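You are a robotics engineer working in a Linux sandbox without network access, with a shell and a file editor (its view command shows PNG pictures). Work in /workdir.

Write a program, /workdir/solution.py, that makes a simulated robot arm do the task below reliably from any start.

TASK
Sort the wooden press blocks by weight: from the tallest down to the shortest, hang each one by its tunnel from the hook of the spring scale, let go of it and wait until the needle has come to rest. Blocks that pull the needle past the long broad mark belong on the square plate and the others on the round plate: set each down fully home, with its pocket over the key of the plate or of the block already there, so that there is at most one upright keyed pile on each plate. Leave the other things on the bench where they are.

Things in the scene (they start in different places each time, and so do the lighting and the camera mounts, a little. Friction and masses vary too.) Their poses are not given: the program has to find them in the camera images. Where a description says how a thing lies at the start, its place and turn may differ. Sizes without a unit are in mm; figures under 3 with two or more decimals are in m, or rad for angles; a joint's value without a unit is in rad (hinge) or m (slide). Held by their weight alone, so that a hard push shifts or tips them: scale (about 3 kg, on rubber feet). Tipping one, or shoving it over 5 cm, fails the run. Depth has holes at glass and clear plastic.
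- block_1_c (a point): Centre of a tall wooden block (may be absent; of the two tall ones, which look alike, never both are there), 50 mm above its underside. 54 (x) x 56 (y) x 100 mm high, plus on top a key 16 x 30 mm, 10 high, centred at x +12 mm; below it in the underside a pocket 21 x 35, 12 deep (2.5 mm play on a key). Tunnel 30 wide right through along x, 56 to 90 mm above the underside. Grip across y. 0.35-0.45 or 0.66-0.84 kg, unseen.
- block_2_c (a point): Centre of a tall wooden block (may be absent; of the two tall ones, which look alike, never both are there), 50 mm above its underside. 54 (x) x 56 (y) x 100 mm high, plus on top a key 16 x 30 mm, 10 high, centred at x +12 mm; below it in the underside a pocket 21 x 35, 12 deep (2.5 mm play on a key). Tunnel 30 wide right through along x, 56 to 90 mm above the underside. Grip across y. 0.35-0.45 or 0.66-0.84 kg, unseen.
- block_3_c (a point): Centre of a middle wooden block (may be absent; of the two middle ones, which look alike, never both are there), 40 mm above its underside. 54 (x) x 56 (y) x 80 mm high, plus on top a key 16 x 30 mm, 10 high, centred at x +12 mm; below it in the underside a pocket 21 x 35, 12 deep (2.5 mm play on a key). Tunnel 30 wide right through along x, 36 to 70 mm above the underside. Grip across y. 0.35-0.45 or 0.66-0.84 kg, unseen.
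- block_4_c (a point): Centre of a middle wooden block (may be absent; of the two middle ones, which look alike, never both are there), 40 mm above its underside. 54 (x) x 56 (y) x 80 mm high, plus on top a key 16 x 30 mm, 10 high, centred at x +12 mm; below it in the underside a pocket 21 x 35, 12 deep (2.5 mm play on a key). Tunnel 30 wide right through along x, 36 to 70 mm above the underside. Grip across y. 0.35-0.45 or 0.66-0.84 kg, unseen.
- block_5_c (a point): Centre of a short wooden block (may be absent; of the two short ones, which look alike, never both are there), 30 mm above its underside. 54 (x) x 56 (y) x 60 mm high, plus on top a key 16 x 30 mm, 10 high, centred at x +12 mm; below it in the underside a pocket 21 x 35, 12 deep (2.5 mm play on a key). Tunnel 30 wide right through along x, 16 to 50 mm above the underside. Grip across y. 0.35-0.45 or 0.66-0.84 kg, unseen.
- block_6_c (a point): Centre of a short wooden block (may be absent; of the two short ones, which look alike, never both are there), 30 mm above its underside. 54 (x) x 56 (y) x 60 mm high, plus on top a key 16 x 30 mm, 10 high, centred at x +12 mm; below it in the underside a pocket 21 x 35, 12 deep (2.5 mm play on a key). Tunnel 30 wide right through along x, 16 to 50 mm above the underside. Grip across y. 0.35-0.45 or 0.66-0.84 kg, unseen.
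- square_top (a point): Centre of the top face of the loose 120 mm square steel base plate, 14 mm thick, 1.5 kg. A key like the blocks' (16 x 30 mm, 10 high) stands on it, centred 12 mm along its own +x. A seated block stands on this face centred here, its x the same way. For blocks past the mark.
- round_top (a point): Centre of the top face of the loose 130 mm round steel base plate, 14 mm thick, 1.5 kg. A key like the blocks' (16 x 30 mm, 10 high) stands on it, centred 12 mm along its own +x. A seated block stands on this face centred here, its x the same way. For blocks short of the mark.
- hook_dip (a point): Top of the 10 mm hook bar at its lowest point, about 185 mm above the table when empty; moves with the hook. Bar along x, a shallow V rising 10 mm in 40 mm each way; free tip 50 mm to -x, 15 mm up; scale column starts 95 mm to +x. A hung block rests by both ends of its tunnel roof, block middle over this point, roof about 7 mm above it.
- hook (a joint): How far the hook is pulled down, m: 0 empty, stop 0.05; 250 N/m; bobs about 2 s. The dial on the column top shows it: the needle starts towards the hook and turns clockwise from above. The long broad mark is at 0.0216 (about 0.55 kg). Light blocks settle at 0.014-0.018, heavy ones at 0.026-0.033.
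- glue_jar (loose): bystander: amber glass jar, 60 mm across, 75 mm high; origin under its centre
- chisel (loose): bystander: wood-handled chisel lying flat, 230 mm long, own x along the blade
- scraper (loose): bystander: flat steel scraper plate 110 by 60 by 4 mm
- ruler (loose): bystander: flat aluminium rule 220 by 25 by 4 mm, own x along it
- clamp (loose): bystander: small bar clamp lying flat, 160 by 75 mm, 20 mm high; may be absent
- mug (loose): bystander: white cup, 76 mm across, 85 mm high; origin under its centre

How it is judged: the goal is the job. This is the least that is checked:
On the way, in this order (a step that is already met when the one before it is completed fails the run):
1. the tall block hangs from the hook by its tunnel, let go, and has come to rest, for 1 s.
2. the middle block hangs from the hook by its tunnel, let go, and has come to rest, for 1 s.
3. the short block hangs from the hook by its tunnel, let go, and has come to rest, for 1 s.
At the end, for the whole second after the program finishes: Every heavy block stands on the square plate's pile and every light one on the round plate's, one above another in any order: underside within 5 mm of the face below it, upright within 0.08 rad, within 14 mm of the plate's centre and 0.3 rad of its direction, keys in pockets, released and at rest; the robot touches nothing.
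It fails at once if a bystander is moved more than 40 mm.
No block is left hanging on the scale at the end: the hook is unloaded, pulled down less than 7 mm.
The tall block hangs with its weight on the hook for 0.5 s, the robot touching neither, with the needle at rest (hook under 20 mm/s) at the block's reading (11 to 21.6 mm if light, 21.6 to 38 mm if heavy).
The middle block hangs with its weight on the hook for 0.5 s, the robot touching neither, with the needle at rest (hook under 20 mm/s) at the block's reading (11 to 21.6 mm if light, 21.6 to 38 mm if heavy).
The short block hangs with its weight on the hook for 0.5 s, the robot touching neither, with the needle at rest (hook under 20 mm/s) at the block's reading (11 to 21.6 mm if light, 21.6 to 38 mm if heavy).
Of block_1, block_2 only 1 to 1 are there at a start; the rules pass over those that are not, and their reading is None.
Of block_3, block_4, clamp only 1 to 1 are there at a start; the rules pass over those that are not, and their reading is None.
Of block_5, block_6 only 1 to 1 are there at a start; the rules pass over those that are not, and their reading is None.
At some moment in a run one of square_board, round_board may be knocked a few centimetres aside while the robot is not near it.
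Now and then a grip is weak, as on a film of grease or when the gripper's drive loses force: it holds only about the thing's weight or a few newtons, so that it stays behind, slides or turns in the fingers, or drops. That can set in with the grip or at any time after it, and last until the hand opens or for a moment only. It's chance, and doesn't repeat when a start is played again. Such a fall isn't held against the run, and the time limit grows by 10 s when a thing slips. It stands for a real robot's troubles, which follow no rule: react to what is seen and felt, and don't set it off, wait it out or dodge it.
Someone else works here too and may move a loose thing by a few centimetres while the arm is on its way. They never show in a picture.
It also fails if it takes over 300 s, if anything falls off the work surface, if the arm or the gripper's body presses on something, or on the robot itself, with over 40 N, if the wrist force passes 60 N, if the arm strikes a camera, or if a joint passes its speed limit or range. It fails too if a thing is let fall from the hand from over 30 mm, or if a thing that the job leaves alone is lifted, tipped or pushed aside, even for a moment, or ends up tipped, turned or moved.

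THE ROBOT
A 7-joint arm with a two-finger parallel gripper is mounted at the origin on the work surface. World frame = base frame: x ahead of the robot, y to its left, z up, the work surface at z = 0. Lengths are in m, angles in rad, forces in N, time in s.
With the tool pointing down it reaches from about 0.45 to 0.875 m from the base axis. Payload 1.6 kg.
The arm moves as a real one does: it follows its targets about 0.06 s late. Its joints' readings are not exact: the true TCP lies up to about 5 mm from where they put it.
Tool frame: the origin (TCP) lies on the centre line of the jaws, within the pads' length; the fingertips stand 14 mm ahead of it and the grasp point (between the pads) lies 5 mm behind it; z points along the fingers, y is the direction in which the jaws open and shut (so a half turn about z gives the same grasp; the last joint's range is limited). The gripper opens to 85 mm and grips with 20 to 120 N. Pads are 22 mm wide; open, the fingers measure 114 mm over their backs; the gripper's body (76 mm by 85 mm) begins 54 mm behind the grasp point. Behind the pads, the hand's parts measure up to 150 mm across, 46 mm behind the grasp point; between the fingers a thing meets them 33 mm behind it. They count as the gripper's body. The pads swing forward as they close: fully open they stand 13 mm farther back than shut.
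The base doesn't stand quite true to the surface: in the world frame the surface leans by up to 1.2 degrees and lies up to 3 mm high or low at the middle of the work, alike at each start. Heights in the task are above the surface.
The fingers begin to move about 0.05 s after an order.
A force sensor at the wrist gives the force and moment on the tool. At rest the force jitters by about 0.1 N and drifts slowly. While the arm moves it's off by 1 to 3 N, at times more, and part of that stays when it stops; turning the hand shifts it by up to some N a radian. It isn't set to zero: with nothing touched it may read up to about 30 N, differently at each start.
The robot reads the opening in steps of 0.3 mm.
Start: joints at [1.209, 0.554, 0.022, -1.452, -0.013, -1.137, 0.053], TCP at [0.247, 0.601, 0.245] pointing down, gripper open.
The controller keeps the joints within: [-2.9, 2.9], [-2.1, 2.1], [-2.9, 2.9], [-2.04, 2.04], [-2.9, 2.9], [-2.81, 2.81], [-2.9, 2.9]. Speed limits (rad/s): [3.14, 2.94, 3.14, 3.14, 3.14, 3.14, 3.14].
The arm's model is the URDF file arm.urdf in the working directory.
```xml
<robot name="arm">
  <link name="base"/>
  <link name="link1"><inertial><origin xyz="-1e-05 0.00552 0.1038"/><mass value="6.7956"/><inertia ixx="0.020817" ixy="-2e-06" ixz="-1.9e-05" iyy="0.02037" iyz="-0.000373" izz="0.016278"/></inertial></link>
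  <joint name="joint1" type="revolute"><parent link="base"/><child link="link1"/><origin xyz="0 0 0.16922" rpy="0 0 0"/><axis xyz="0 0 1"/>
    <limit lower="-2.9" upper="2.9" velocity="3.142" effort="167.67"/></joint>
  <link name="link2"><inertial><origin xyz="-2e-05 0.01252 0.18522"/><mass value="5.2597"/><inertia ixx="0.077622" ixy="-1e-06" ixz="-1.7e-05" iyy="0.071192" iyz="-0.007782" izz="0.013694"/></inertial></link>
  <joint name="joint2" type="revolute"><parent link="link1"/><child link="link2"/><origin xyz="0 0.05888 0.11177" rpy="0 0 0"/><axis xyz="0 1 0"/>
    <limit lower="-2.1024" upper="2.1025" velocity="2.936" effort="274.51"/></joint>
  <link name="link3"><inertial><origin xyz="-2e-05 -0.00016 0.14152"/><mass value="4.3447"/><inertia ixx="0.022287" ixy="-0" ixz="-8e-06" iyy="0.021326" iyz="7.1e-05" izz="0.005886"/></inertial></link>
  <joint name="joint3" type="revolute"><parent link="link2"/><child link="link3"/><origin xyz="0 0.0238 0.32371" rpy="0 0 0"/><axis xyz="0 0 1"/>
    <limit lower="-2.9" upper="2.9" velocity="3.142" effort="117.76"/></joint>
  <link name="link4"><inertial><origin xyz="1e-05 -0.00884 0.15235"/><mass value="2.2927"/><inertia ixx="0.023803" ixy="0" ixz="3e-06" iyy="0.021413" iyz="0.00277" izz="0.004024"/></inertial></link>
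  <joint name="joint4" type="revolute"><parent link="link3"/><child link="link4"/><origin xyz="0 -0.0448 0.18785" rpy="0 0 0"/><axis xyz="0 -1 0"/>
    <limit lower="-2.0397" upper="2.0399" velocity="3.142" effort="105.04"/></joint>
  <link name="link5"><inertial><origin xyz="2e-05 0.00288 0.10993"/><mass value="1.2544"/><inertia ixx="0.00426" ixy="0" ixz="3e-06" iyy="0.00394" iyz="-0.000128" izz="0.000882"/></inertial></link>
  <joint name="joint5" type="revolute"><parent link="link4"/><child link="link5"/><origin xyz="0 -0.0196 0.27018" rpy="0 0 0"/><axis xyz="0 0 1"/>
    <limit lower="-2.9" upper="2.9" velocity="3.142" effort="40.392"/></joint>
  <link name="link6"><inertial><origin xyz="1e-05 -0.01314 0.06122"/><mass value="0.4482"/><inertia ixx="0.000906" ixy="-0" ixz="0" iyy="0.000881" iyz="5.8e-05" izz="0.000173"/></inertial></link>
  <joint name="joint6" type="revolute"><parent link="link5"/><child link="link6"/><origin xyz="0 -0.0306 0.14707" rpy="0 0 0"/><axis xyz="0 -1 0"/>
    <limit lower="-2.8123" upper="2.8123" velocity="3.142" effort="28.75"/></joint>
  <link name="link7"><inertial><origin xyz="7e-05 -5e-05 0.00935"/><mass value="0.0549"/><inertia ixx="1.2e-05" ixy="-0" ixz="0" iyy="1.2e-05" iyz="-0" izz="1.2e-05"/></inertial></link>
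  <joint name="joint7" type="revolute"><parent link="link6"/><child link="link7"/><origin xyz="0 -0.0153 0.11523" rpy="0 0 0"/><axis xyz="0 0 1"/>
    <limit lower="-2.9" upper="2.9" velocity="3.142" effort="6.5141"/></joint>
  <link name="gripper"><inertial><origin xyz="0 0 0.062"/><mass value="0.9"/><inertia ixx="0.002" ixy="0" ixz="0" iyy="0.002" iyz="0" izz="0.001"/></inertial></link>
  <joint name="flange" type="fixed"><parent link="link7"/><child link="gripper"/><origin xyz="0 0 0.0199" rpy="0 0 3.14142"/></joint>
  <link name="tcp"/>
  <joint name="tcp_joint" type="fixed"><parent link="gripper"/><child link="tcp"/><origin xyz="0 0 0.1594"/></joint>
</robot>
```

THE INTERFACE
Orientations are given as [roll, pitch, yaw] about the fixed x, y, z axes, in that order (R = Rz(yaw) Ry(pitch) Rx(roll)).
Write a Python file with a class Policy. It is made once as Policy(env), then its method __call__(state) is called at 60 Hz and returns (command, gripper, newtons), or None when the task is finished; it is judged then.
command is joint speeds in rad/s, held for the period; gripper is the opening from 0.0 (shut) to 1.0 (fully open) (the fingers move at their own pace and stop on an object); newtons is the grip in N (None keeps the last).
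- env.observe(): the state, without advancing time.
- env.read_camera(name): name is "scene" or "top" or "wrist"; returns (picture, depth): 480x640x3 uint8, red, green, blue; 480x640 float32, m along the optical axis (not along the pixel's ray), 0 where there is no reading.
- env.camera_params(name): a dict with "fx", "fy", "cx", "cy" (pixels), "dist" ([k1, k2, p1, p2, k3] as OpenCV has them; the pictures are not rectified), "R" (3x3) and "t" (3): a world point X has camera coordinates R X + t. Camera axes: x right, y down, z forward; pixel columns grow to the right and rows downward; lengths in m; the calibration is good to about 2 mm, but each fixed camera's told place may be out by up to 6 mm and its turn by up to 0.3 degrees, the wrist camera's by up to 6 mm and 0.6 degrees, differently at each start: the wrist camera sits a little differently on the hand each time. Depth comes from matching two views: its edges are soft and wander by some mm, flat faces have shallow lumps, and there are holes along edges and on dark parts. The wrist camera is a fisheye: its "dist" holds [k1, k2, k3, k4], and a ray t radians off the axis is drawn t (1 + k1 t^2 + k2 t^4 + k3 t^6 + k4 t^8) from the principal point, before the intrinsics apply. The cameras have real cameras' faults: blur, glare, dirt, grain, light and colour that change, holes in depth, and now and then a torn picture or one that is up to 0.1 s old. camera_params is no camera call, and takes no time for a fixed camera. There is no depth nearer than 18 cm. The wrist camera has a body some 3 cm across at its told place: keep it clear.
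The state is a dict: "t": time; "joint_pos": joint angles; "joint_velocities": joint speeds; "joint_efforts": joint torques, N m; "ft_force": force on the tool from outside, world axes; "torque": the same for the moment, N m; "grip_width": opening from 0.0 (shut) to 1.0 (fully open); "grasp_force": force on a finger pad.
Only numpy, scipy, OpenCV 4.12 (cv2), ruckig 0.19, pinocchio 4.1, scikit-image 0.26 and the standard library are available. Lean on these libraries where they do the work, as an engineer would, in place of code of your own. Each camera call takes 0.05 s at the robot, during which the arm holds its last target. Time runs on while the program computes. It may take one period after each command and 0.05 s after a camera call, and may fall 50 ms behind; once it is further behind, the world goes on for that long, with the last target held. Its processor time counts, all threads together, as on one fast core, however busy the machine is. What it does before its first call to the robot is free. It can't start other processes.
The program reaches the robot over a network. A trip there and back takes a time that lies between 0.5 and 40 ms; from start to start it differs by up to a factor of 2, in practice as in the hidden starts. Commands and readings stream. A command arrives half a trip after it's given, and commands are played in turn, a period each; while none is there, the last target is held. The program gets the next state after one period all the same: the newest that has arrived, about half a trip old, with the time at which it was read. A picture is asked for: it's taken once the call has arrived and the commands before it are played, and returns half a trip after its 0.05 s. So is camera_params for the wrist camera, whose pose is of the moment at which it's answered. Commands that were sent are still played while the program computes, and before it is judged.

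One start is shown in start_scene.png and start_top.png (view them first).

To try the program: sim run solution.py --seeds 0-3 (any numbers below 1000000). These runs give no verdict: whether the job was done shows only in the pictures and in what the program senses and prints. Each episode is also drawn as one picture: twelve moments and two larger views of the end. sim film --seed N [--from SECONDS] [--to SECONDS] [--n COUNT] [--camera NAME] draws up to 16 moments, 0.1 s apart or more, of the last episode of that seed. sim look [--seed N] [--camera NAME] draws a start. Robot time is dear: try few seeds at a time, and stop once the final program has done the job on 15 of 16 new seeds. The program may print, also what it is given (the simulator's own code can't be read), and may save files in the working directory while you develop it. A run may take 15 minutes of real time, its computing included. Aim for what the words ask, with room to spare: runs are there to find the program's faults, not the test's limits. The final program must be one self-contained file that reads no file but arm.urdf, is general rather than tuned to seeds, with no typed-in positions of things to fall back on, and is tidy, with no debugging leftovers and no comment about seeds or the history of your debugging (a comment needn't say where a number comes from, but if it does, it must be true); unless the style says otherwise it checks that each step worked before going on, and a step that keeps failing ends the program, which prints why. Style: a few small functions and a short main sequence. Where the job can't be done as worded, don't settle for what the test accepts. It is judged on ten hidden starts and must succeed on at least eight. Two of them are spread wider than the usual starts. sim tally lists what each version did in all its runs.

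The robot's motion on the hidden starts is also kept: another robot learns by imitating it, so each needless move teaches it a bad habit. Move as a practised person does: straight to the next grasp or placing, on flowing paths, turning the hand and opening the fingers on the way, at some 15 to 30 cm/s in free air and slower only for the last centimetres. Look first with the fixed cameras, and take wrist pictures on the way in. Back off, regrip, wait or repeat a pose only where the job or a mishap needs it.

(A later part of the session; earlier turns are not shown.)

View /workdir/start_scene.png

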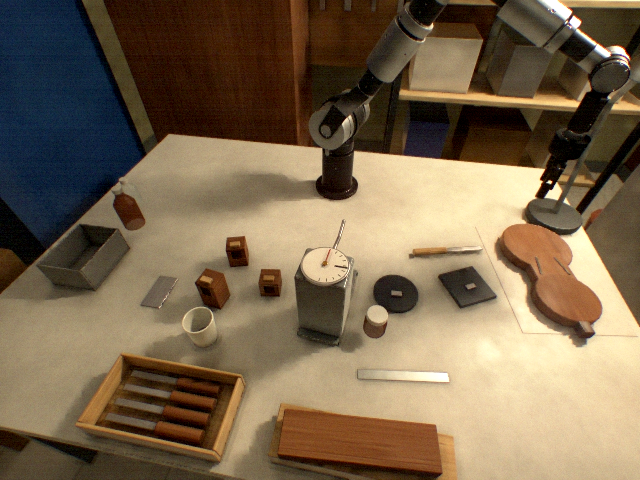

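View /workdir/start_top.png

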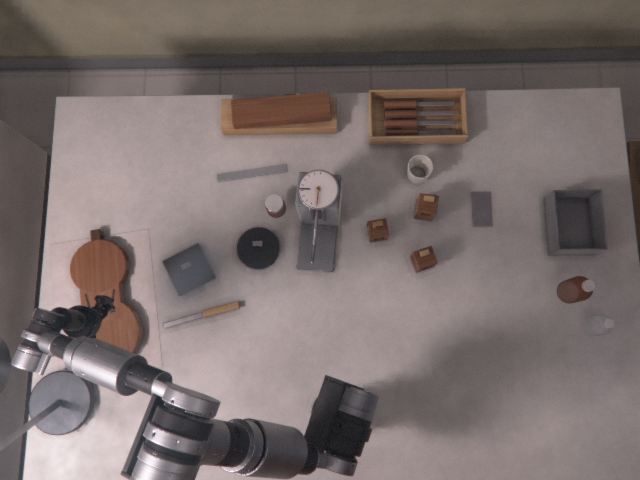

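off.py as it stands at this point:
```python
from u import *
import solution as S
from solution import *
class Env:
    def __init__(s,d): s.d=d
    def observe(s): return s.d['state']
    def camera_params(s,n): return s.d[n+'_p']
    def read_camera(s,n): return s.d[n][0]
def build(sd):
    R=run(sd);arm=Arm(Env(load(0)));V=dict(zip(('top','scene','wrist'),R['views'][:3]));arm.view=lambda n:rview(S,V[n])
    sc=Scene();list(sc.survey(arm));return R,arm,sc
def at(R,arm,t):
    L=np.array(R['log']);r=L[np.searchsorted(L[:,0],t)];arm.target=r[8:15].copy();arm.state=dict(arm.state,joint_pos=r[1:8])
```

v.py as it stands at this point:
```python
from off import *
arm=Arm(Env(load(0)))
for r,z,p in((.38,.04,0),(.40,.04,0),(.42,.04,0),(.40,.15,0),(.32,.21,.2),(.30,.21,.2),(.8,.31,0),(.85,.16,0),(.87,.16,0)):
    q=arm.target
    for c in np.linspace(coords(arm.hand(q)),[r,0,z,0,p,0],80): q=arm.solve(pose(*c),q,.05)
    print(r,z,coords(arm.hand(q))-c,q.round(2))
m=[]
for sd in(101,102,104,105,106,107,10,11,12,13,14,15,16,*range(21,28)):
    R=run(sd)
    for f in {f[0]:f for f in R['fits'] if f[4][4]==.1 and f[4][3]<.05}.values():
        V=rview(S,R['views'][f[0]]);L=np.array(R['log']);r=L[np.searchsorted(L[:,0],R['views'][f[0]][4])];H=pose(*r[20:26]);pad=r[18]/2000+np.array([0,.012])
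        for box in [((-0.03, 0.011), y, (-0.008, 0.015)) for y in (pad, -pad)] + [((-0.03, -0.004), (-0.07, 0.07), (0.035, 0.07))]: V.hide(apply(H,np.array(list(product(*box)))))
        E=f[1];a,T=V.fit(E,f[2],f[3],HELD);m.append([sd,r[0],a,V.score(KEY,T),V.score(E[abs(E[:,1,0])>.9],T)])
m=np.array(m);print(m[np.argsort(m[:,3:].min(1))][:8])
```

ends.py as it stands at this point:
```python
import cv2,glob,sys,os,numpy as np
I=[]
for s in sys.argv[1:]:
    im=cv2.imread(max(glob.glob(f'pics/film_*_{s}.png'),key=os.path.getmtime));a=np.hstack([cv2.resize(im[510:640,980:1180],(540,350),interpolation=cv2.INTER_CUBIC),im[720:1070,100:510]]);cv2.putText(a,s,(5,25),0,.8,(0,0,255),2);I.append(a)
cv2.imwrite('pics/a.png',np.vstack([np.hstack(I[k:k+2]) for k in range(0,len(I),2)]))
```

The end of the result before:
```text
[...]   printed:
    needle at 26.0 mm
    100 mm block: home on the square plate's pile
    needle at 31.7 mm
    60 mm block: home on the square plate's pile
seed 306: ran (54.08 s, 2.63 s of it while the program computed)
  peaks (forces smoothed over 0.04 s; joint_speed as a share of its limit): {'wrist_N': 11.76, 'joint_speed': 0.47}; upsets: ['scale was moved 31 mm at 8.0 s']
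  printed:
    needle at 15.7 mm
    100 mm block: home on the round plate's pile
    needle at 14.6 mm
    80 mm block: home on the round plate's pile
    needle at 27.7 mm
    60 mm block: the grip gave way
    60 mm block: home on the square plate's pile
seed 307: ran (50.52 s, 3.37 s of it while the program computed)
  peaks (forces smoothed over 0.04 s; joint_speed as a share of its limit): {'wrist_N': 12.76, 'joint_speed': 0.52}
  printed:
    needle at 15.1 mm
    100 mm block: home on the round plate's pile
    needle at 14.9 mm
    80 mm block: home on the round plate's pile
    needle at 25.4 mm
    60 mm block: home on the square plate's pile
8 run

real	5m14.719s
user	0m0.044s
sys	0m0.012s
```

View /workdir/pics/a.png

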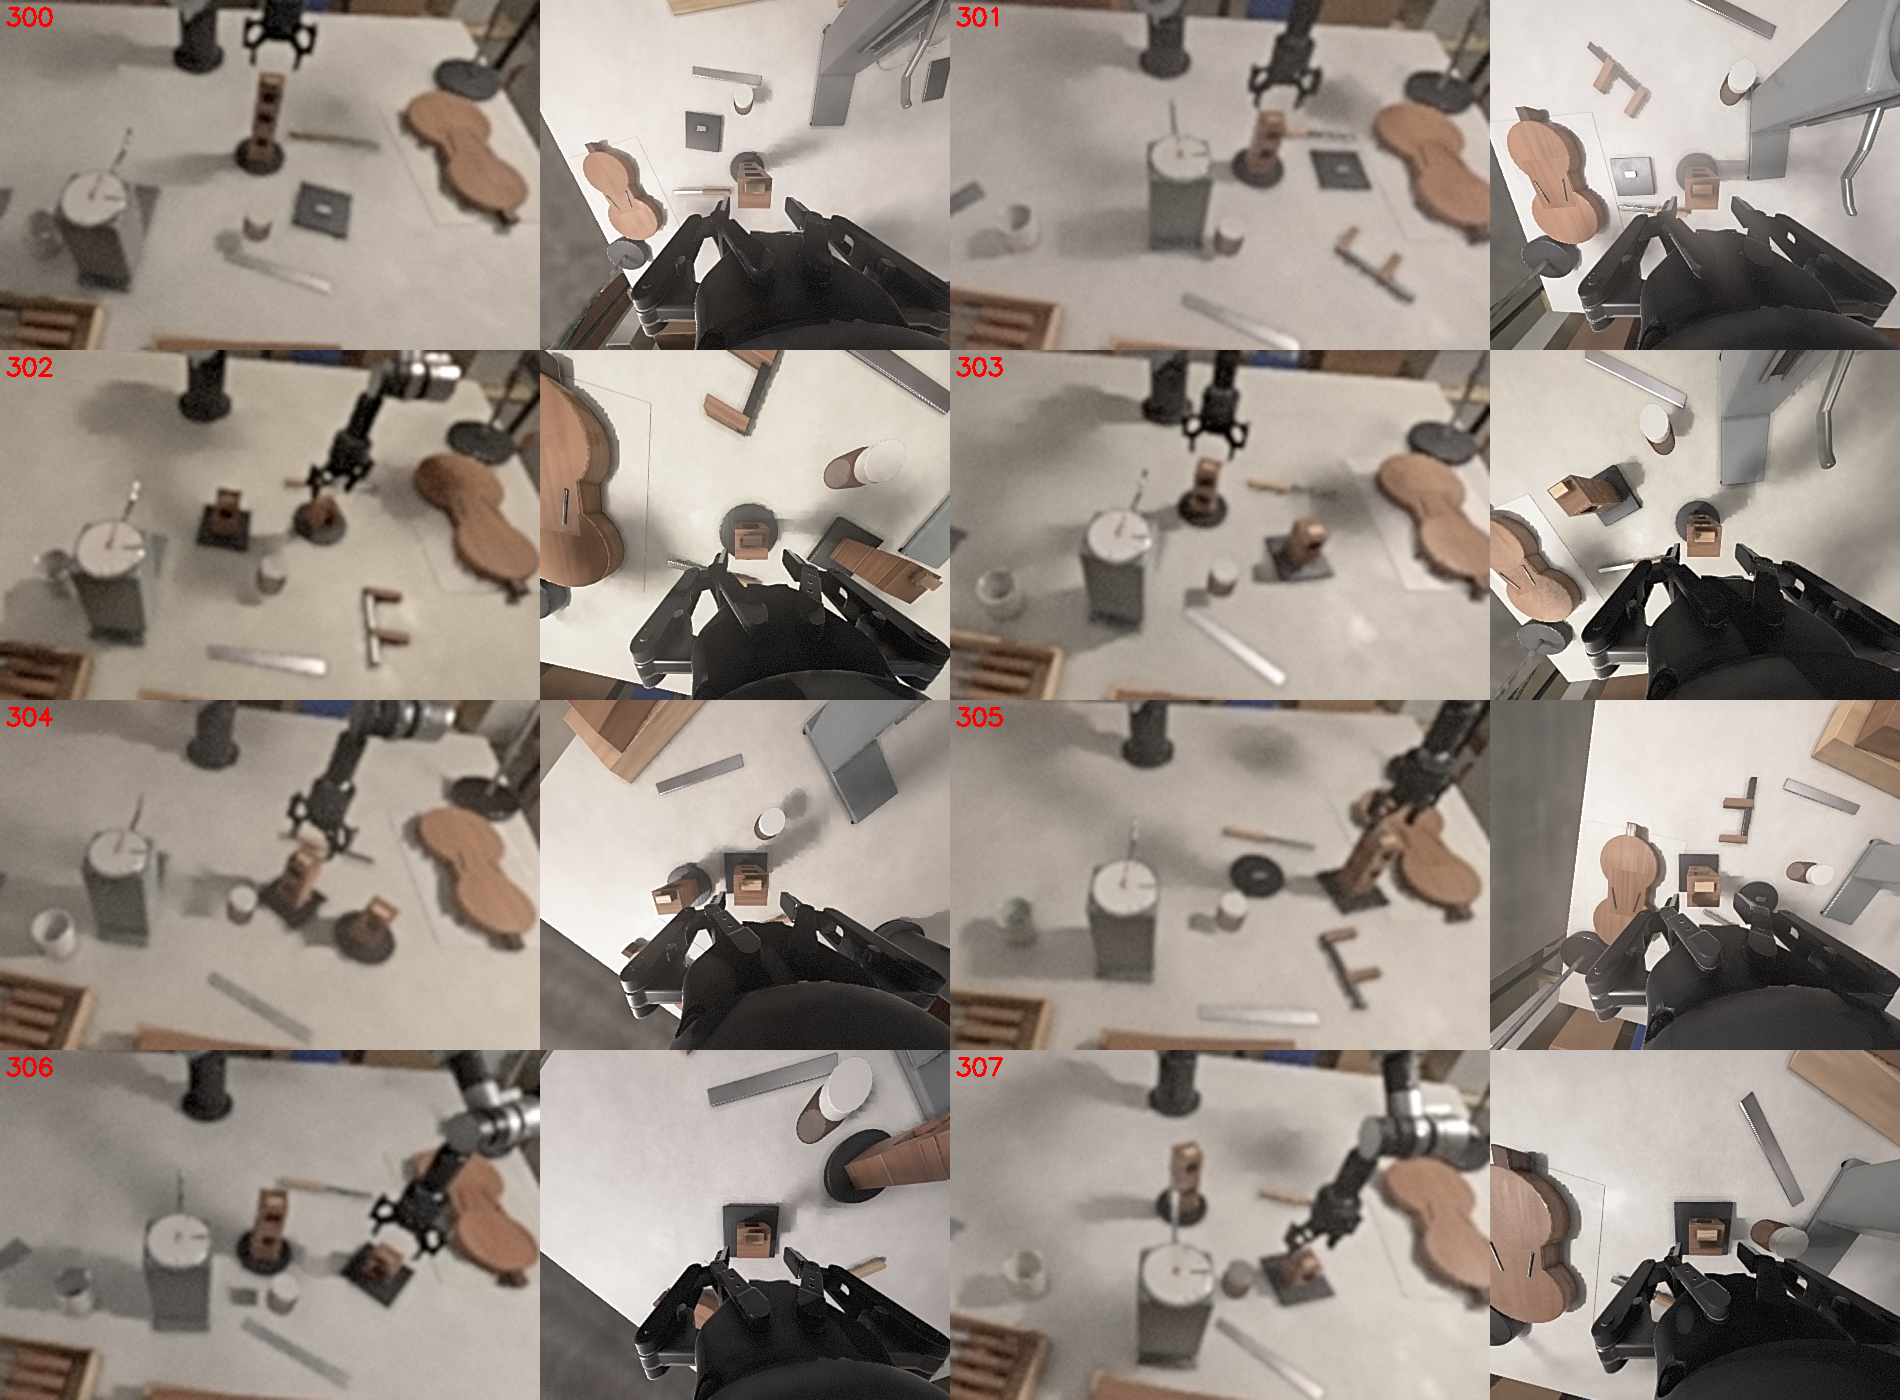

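```bash
cd /workdir; cat > v.py <<'E'
from off import *
im=np.full((1350,1800,3),255,'u1')
for k,sd in enumerate((22,23,27,207,21,24,25,26,203,101,102,104,105,106)):
    R,arm,sc=build(sd);L=np.array(R['log']);T=KDTree(sc.clutter[sc.clutter[:,2]>.035])
    c=[(T.query(apply(pose(*r[20:26]),HAND_BALLS[:,:3]))[0]-HAND_BALLS[:,3]).min() for r in L[::4]];print(sd,'clear %.0f mm at %.1f'%(1000*min(c),L[4*np.argmin(c),0]),'start',L[0:2,0])
    if k<3:
        v=norm(np.diff(L[::3,20:23],axis=0),axis=1)/np.diff(L[::3,0]);y0=450*k
        cv2.polylines(im,[np.c_[450-L[:,21]*700,y0+550-L[:,20]*700].astype('i4')],0,(0,0,0));cv2.polylines(im,[np.c_[1350-L[:,21]*700,y0+260-L[:,22]*700].astype('i4')],0,(200,0,0))
        cv2.polylines(im,[np.c_[L[3::3,0]*34,y0+440-v*400].astype('i4')],0,(0,0,220))
cv2.imwrite('pics/a.png',im)
E
python3 v.py
```

View /workdir/pics/a.png

```text
22 clear 45 mm at 9.7 start [0.     0.6833]
23 clear 32 mm at 24.5 start [0.  0.7]
27 clear 49 mm at 45.2 start [0.     0.7167]
207 clear 60 mm at 39.5 start [0.     0.8417]
21 clear 41 mm at 25.9 start [0.  0.6]
24 clear 86 mm at 28.1 start [0.     0.7417]
25 clear 37 mm at 5.5 start [0.     0.6083]
26 clear 46 mm at 9.7 start [0.     0.7583]
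203 clear 44 mm at 24.3 start [0.     0.7917]
101 clear 47 mm at 39.1 start [0.     0.6417]
102 clear 39 mm at 37.2 start [0.     0.6417]
104 clear 38 mm at 5.9 start [0.    0.625]
105 clear 58 mm at 37.1 start [0.     0.6917]
106 clear 35 mm at 44.2 start [0.     0.5333]
```

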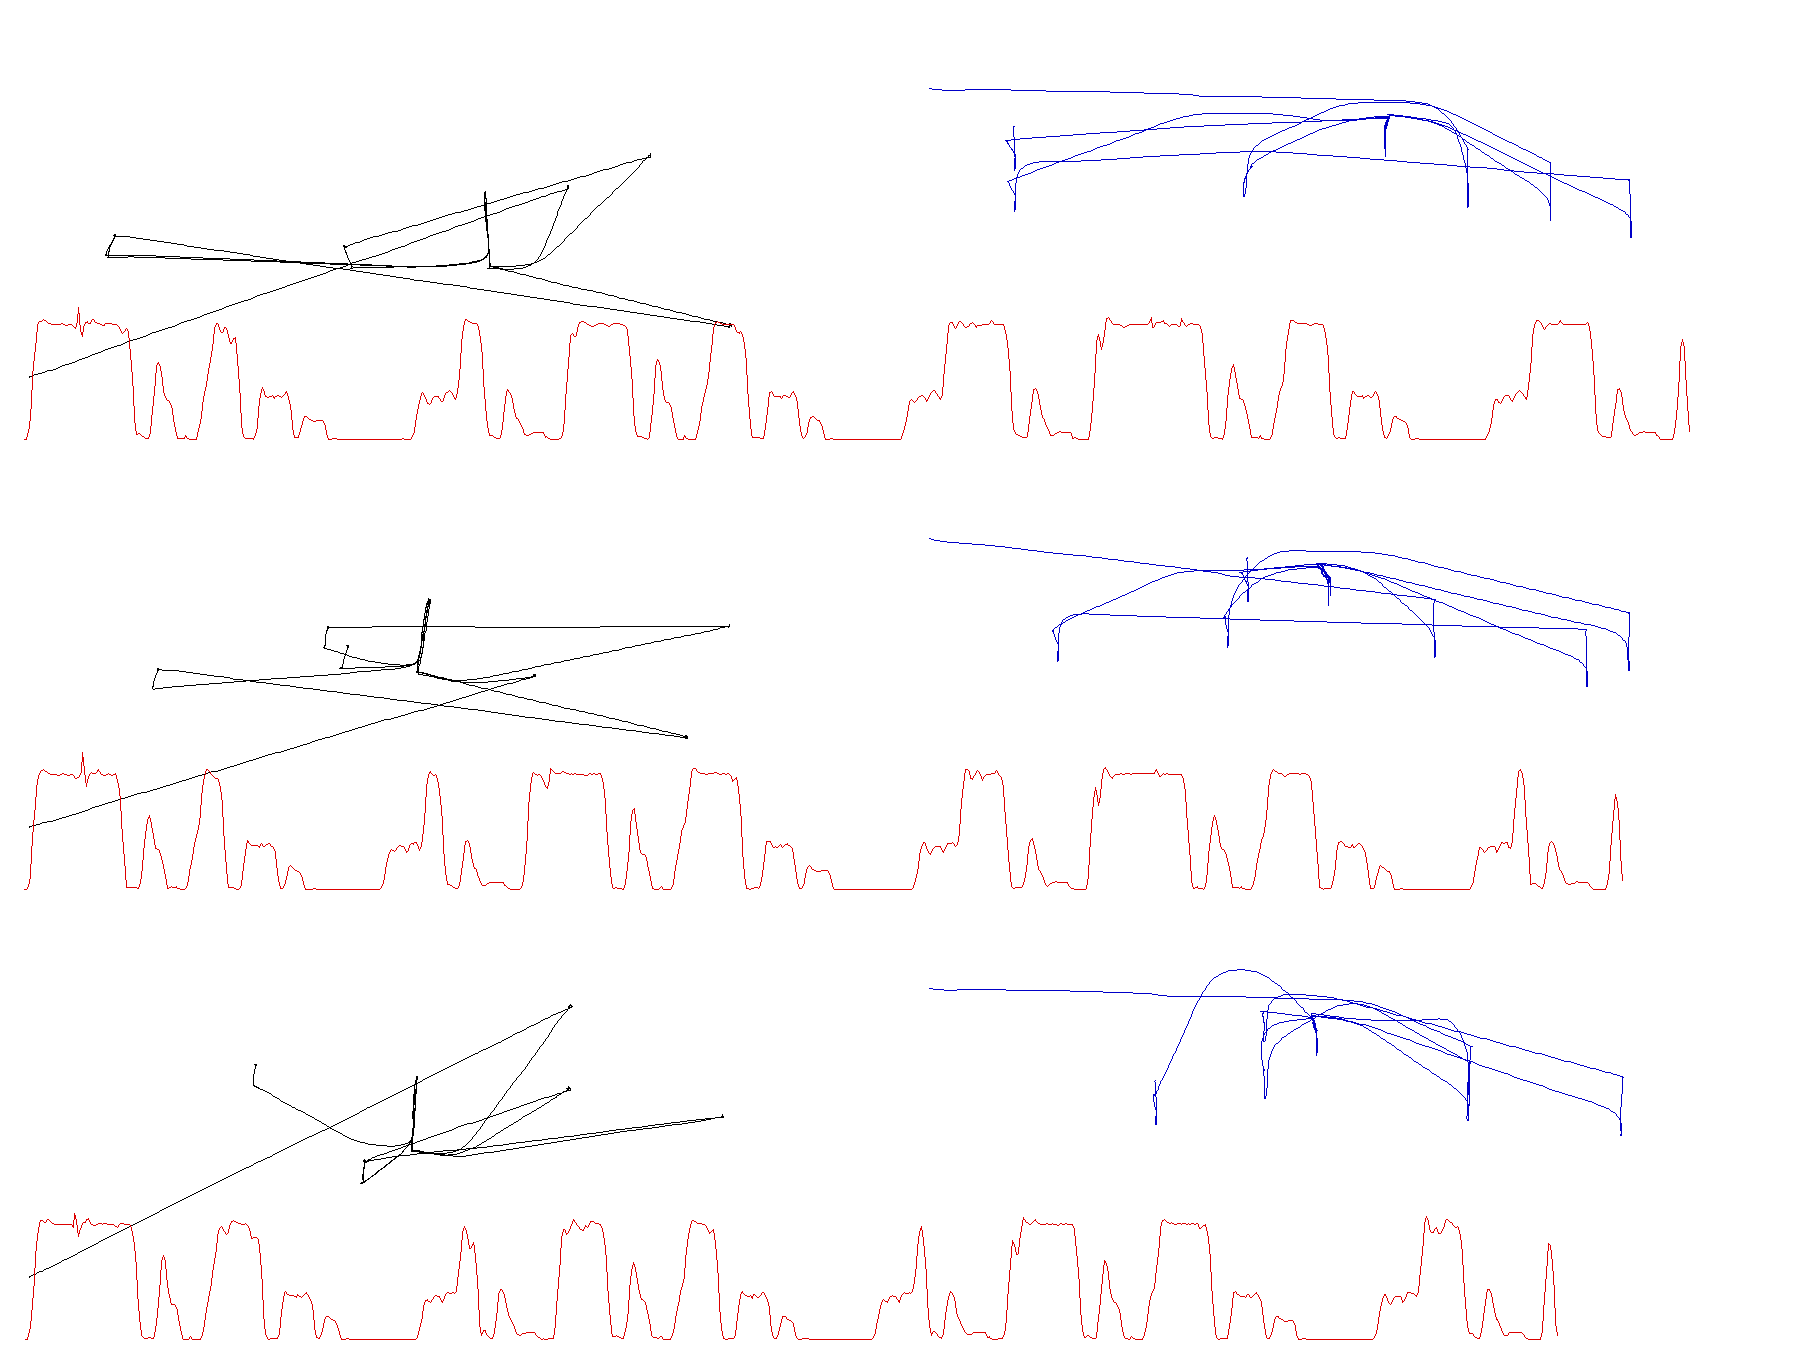

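```bash
cd /workdir; sim run solution.py --seeds 308-315 | tee f3.txt | grep -v drawn; python3 ends.py 308 309 310 311 312 313 314 315
```

View /workdir/pics/a.png

```text
seed 308: ran (52.23 s, 1.7 s of it while the program computed)
  peaks (forces smoothed over 0.04 s; joint_speed as a share of its limit): {'wrist_N': 11.53, 'joint_speed': 0.44}; upsets: ['block_1 was moved 21 mm at 3.8 s']
  printed:
    needle at 30.0 mm
    100 mm block: home on the square plate's pile
    needle at 12.9 mm
    80 mm block: home on the round plate's pile
    needle at 14.9 mm
    60 mm block: home on the round plate's pile
seed 309: ran (53.26 s, 1.22 s of it while the program computed)
  peaks (forces smoothed over 0.04 s; joint_speed as a share of its limit): {'wrist_N': 9.05, 'joint_speed': 0.39}; upsets: ['square_board knocked at 41.2 s']
  printed:
    needle at 14.6 mm
    100 mm block: home on the round plate's pile
    needle at 13.7 mm
    80 mm block: home on the round plate's pile
    needle at 15.7 mm
    60 mm block: home on the round plate's pile
seed 310: ran (33.5 s, 0.65 s of it while the program computed)
  peaks (forces smoothed over 0.04 s; joint_speed as a share of its limit): {'wrist_N': 12.93, 'joint_speed': 0.57}
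  printed:
    needle at 26.3 mm
    100 mm block: home on the square plate's pile
    needle at 29.4 mm
    60 mm block: the grip gave way
    60 mm block: home on the square plate's pile
seed 311: ran (52.79 s, 0.66 s of it while the program computed)
  peaks (forces smoothed over 0.04 s; joint_speed as a share of its limit): {'wrist_N': 11.43, 'joint_speed': 0.32}; upsets: ['square_board knocked at 37.4 s']
  printed:
    needle at 29.7 mm
    100 mm block: the grip gave way
    100 mm block: home on the square plate's pile
    needle at 29.7 mm
    80 mm block: home on the square plate's pile
    needle at 14.3 mm
    60 mm block: home on the round plate's pile
seed 312: ran (65.23 s, 2.09 s of it while the program computed)
  peaks (forces smoothed over 0.04 s; joint_speed as a share of its limit): {'wrist_N': 12.99, 'joint_speed': 0.57}; upsets: ['scale was moved 31 mm at 10.1 s', 'square_board knocked at 22.1 s']
  printed:
    100 mm block: the block caught on the hook
    100 mm block: the grip gave way
    needle at 14.3 mm
    100 mm block: home on the round plate's pile
    needle at 25.7 mm
    80 mm block: home on the square plate's pile
    needle at 25.7 mm
    60 mm block: home on the square plate's pile
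seed 313: ran (49.01 s, 0.78 s of it while the program computed)
  peaks (forces smoothed over 0.04 s; joint_speed as a share of its limit): {'wrist_N': 16.57, 'joint_speed': 0.49}; upsets: ['scale was moved 16 mm at 2.9 s']
  printed:
    needle at 14.0 mm
    100 mm block: home on the round plate's pile
    needle at 30.6 mm
    80 mm block: home on the square plate's pile
    needle at 13.1 mm
    60 mm block: home on the round plate's pile
seed 314: ran (54.23 s, 1.3 s of it while the program computed)
  peaks (forces smoothed over 0.04 s; joint_speed as a share of its limit): {'wrist_N': 12.02, 'joint_speed': 0.43}; upsets: ['block_1 was moved 18 mm at 3.8 s', 'round_board knocked at 38.8 s']
  printed:
    needle at 29.7 mm
    100 mm block: home on the square plate's pile
    needle at 14.9 mm
    80 mm block: home on the round plate's pile
    needle at 16.0 mm
    60 mm block: home on the round plate's pile
seed 315: ran (52.24 s, 0.69 s of it while the program computed)
  peaks (forces smoothed over 0.04 s; joint_speed as a share of its limit): {'wrist_N': 13.99, 'joint_speed': 0.42}
  printed:
    needle at 16.0 mm
    100 mm block: home on the round plate's pile
    needle at 25.7 mm
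    80 mm block: home on the square plate's pile
    needle at 31.1 mm
    60 mm block: home on the square plate's pile
8 run
```

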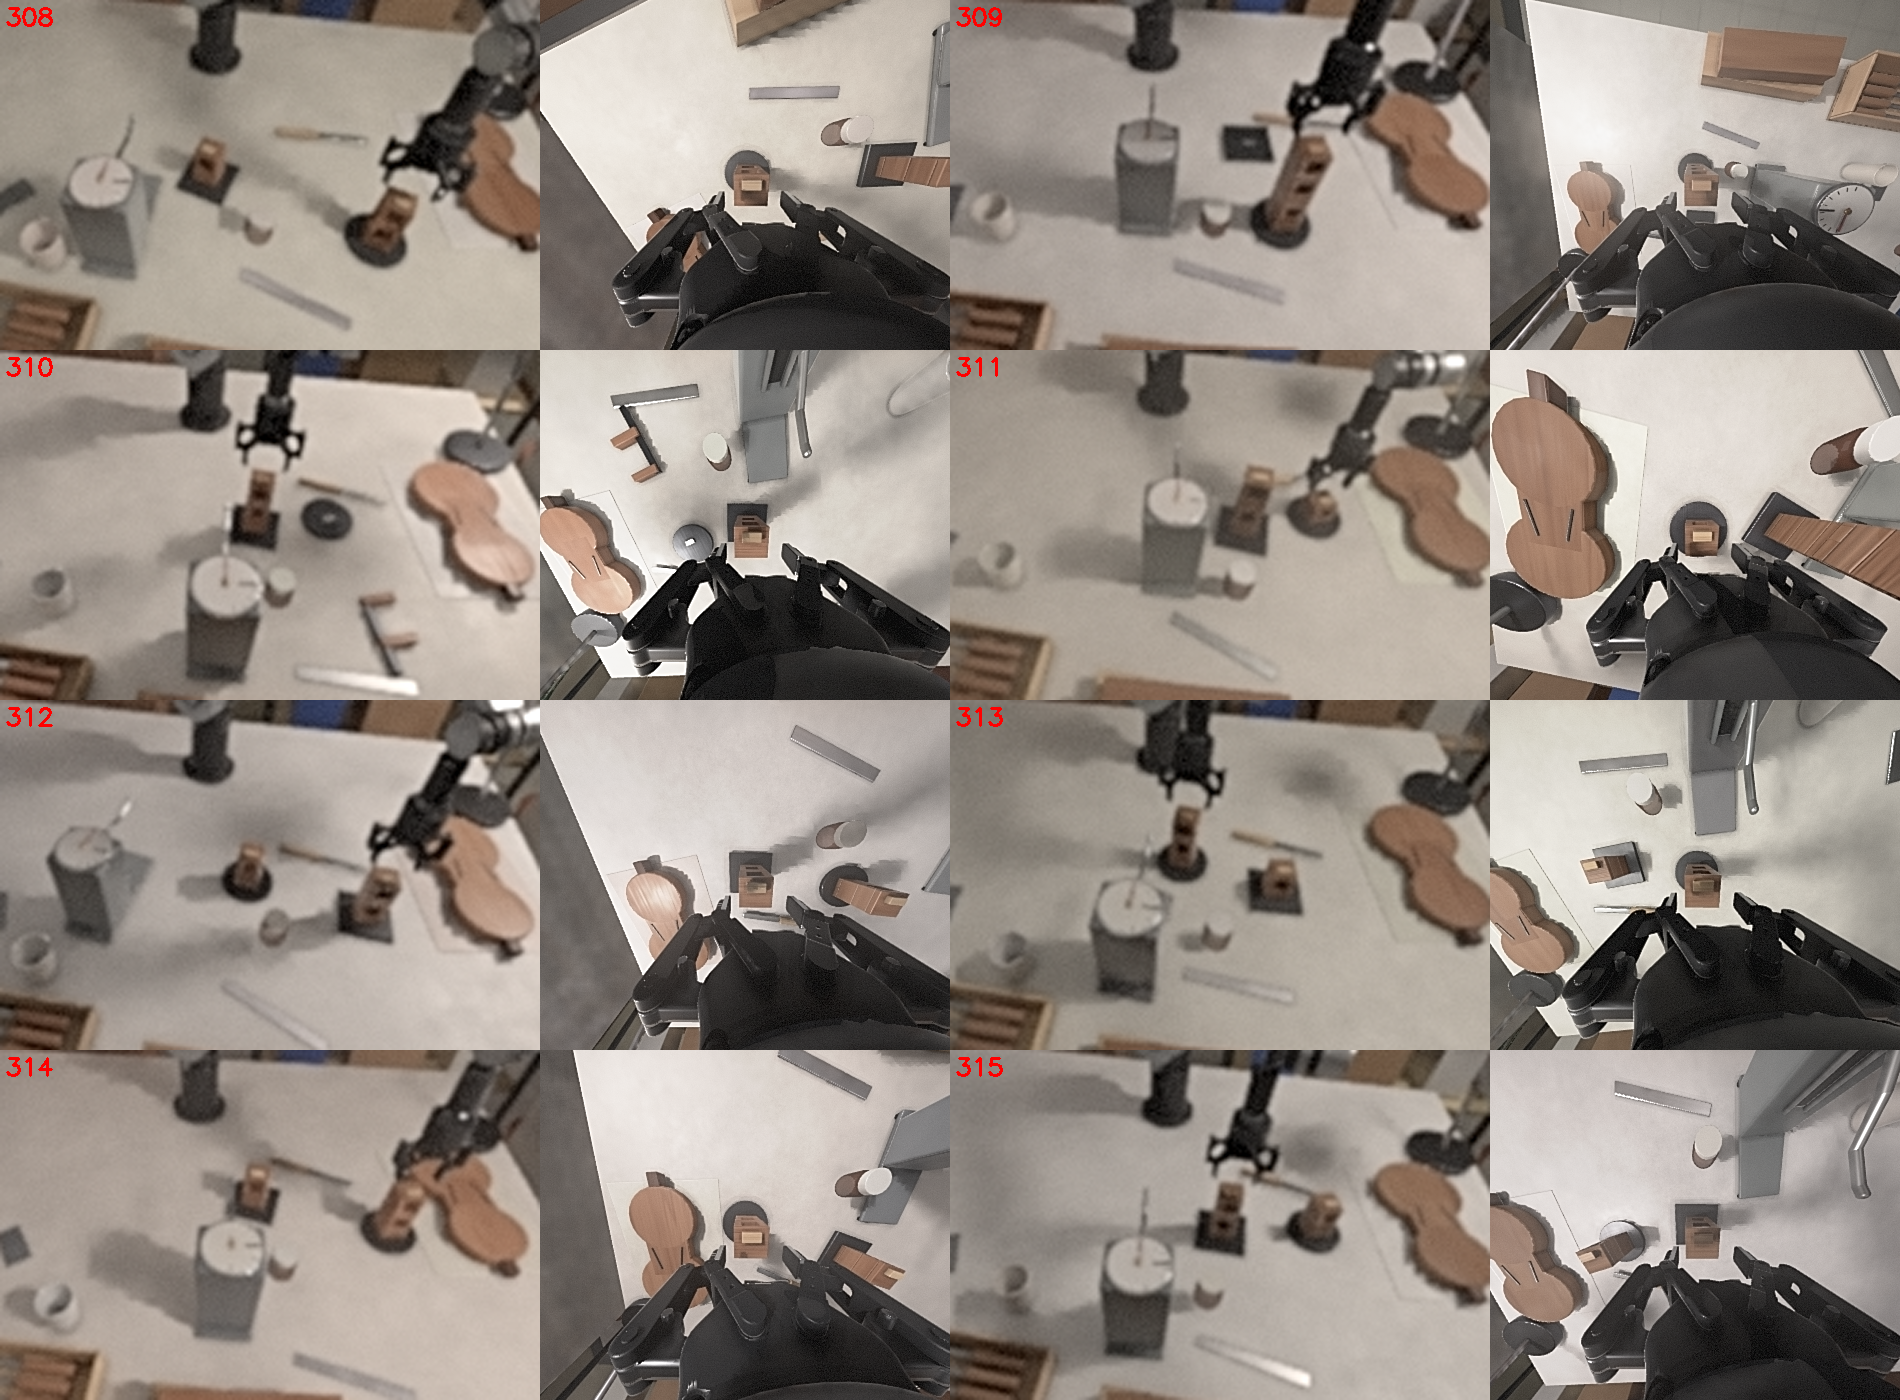

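```bash
cd /workdir; p=$(sim film --seed 312 --from 9.5 --to 20.5 --n 12 --camera wrist | awk '{print $2}'); cp $p pics/a.png; sim tally | tail -30; grep -n -i -e seed -e debug -e 'open(' -e 'note(' solution.py; wc -l solution.py
```

View /workdir/pics/a.png

```text
version 1, cap.py: 8 runs, on seeds 0-7; peak wrist force 0 N, highest fall 0 mm, largest shift of a thing to be left alone 0 mm
version 2, dev.py: 1 runs, on seeds 0; peak wrist force 9 N, highest fall 2 mm, largest shift of a thing to be left alone 0 mm
version 3, dev.py: 6 runs, on seeds 1-6; peak wrist force 12 N, highest fall 0 mm, largest shift of a thing to be left alone 0 mm
version 4, dev.py: 6 runs, on seeds 1-2,4-7; peak wrist force 19 N, highest fall 4 mm, largest shift of a thing to be left alone 0 mm
version 5, dev.py: 4 runs, on seeds 10-13; peak wrist force 64 N, highest fall 100 mm, largest shift of a thing to be left alone 0 mm
version 6, dev.py: 4 runs, on seeds 10-13; peak wrist force 16 N, highest fall 94 mm, largest shift of a thing to be left alone 0 mm
version 7, dev.py: 6 runs, on seeds 10-12,14-16; peak wrist force 14 N, highest fall 124 mm, largest shift of a thing to be left alone 0 mm
version 8, dev.py: 8 runs, on seeds 20-27; peak wrist force 16 N, highest fall 0 mm, largest shift of a thing to be left alone 0 mm
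version 9, dev.py: 1 runs, on seeds 20; peak wrist force 12 N, highest fall 0 mm, largest shift of a thing to be left alone 0 mm
version 10, solution.py: 8 runs, on seeds 200-207; peak wrist force 15 N, highest fall 147 mm, largest shift of a thing to be left alone 25 mm
version 11, dev.py: 2 runs, on seeds 203,207; peak wrist force 16 N, highest fall 0 mm, largest shift of a thing to be left alone 0 mm
version 12, solution.py as it stands: 16 runs, on seeds 300-315; peak wrist force 18 N, highest fall 0 mm, largest shift of a thing to be left alone 0 mm
1005 solution.py
```

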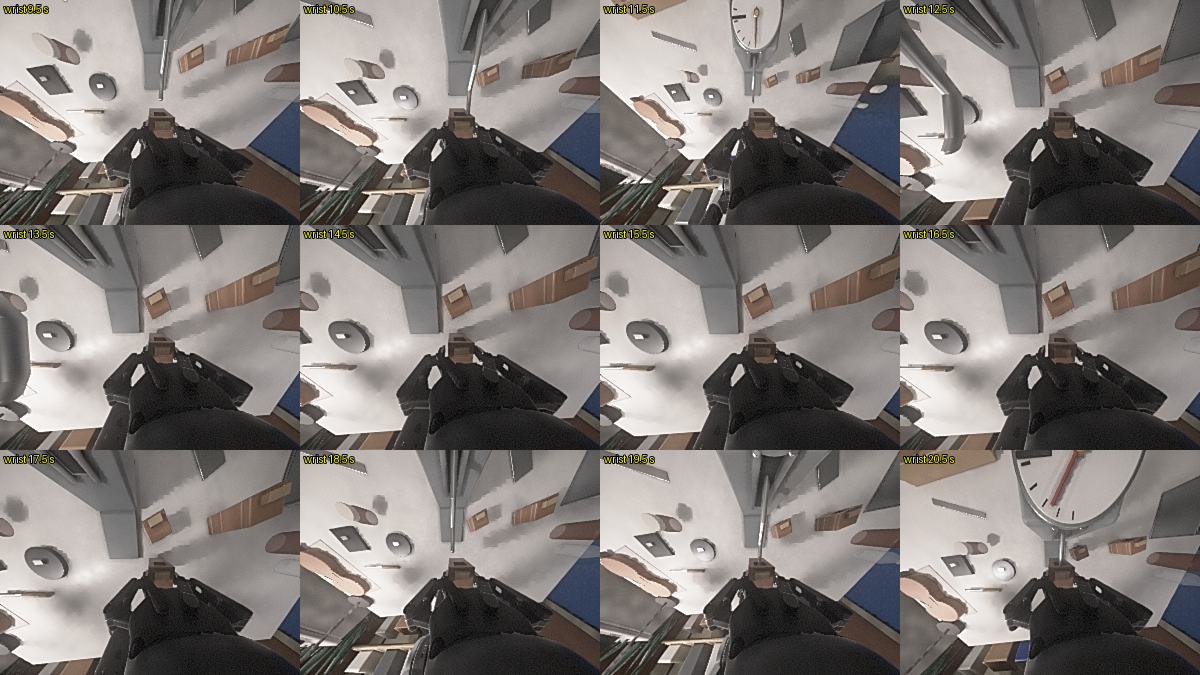

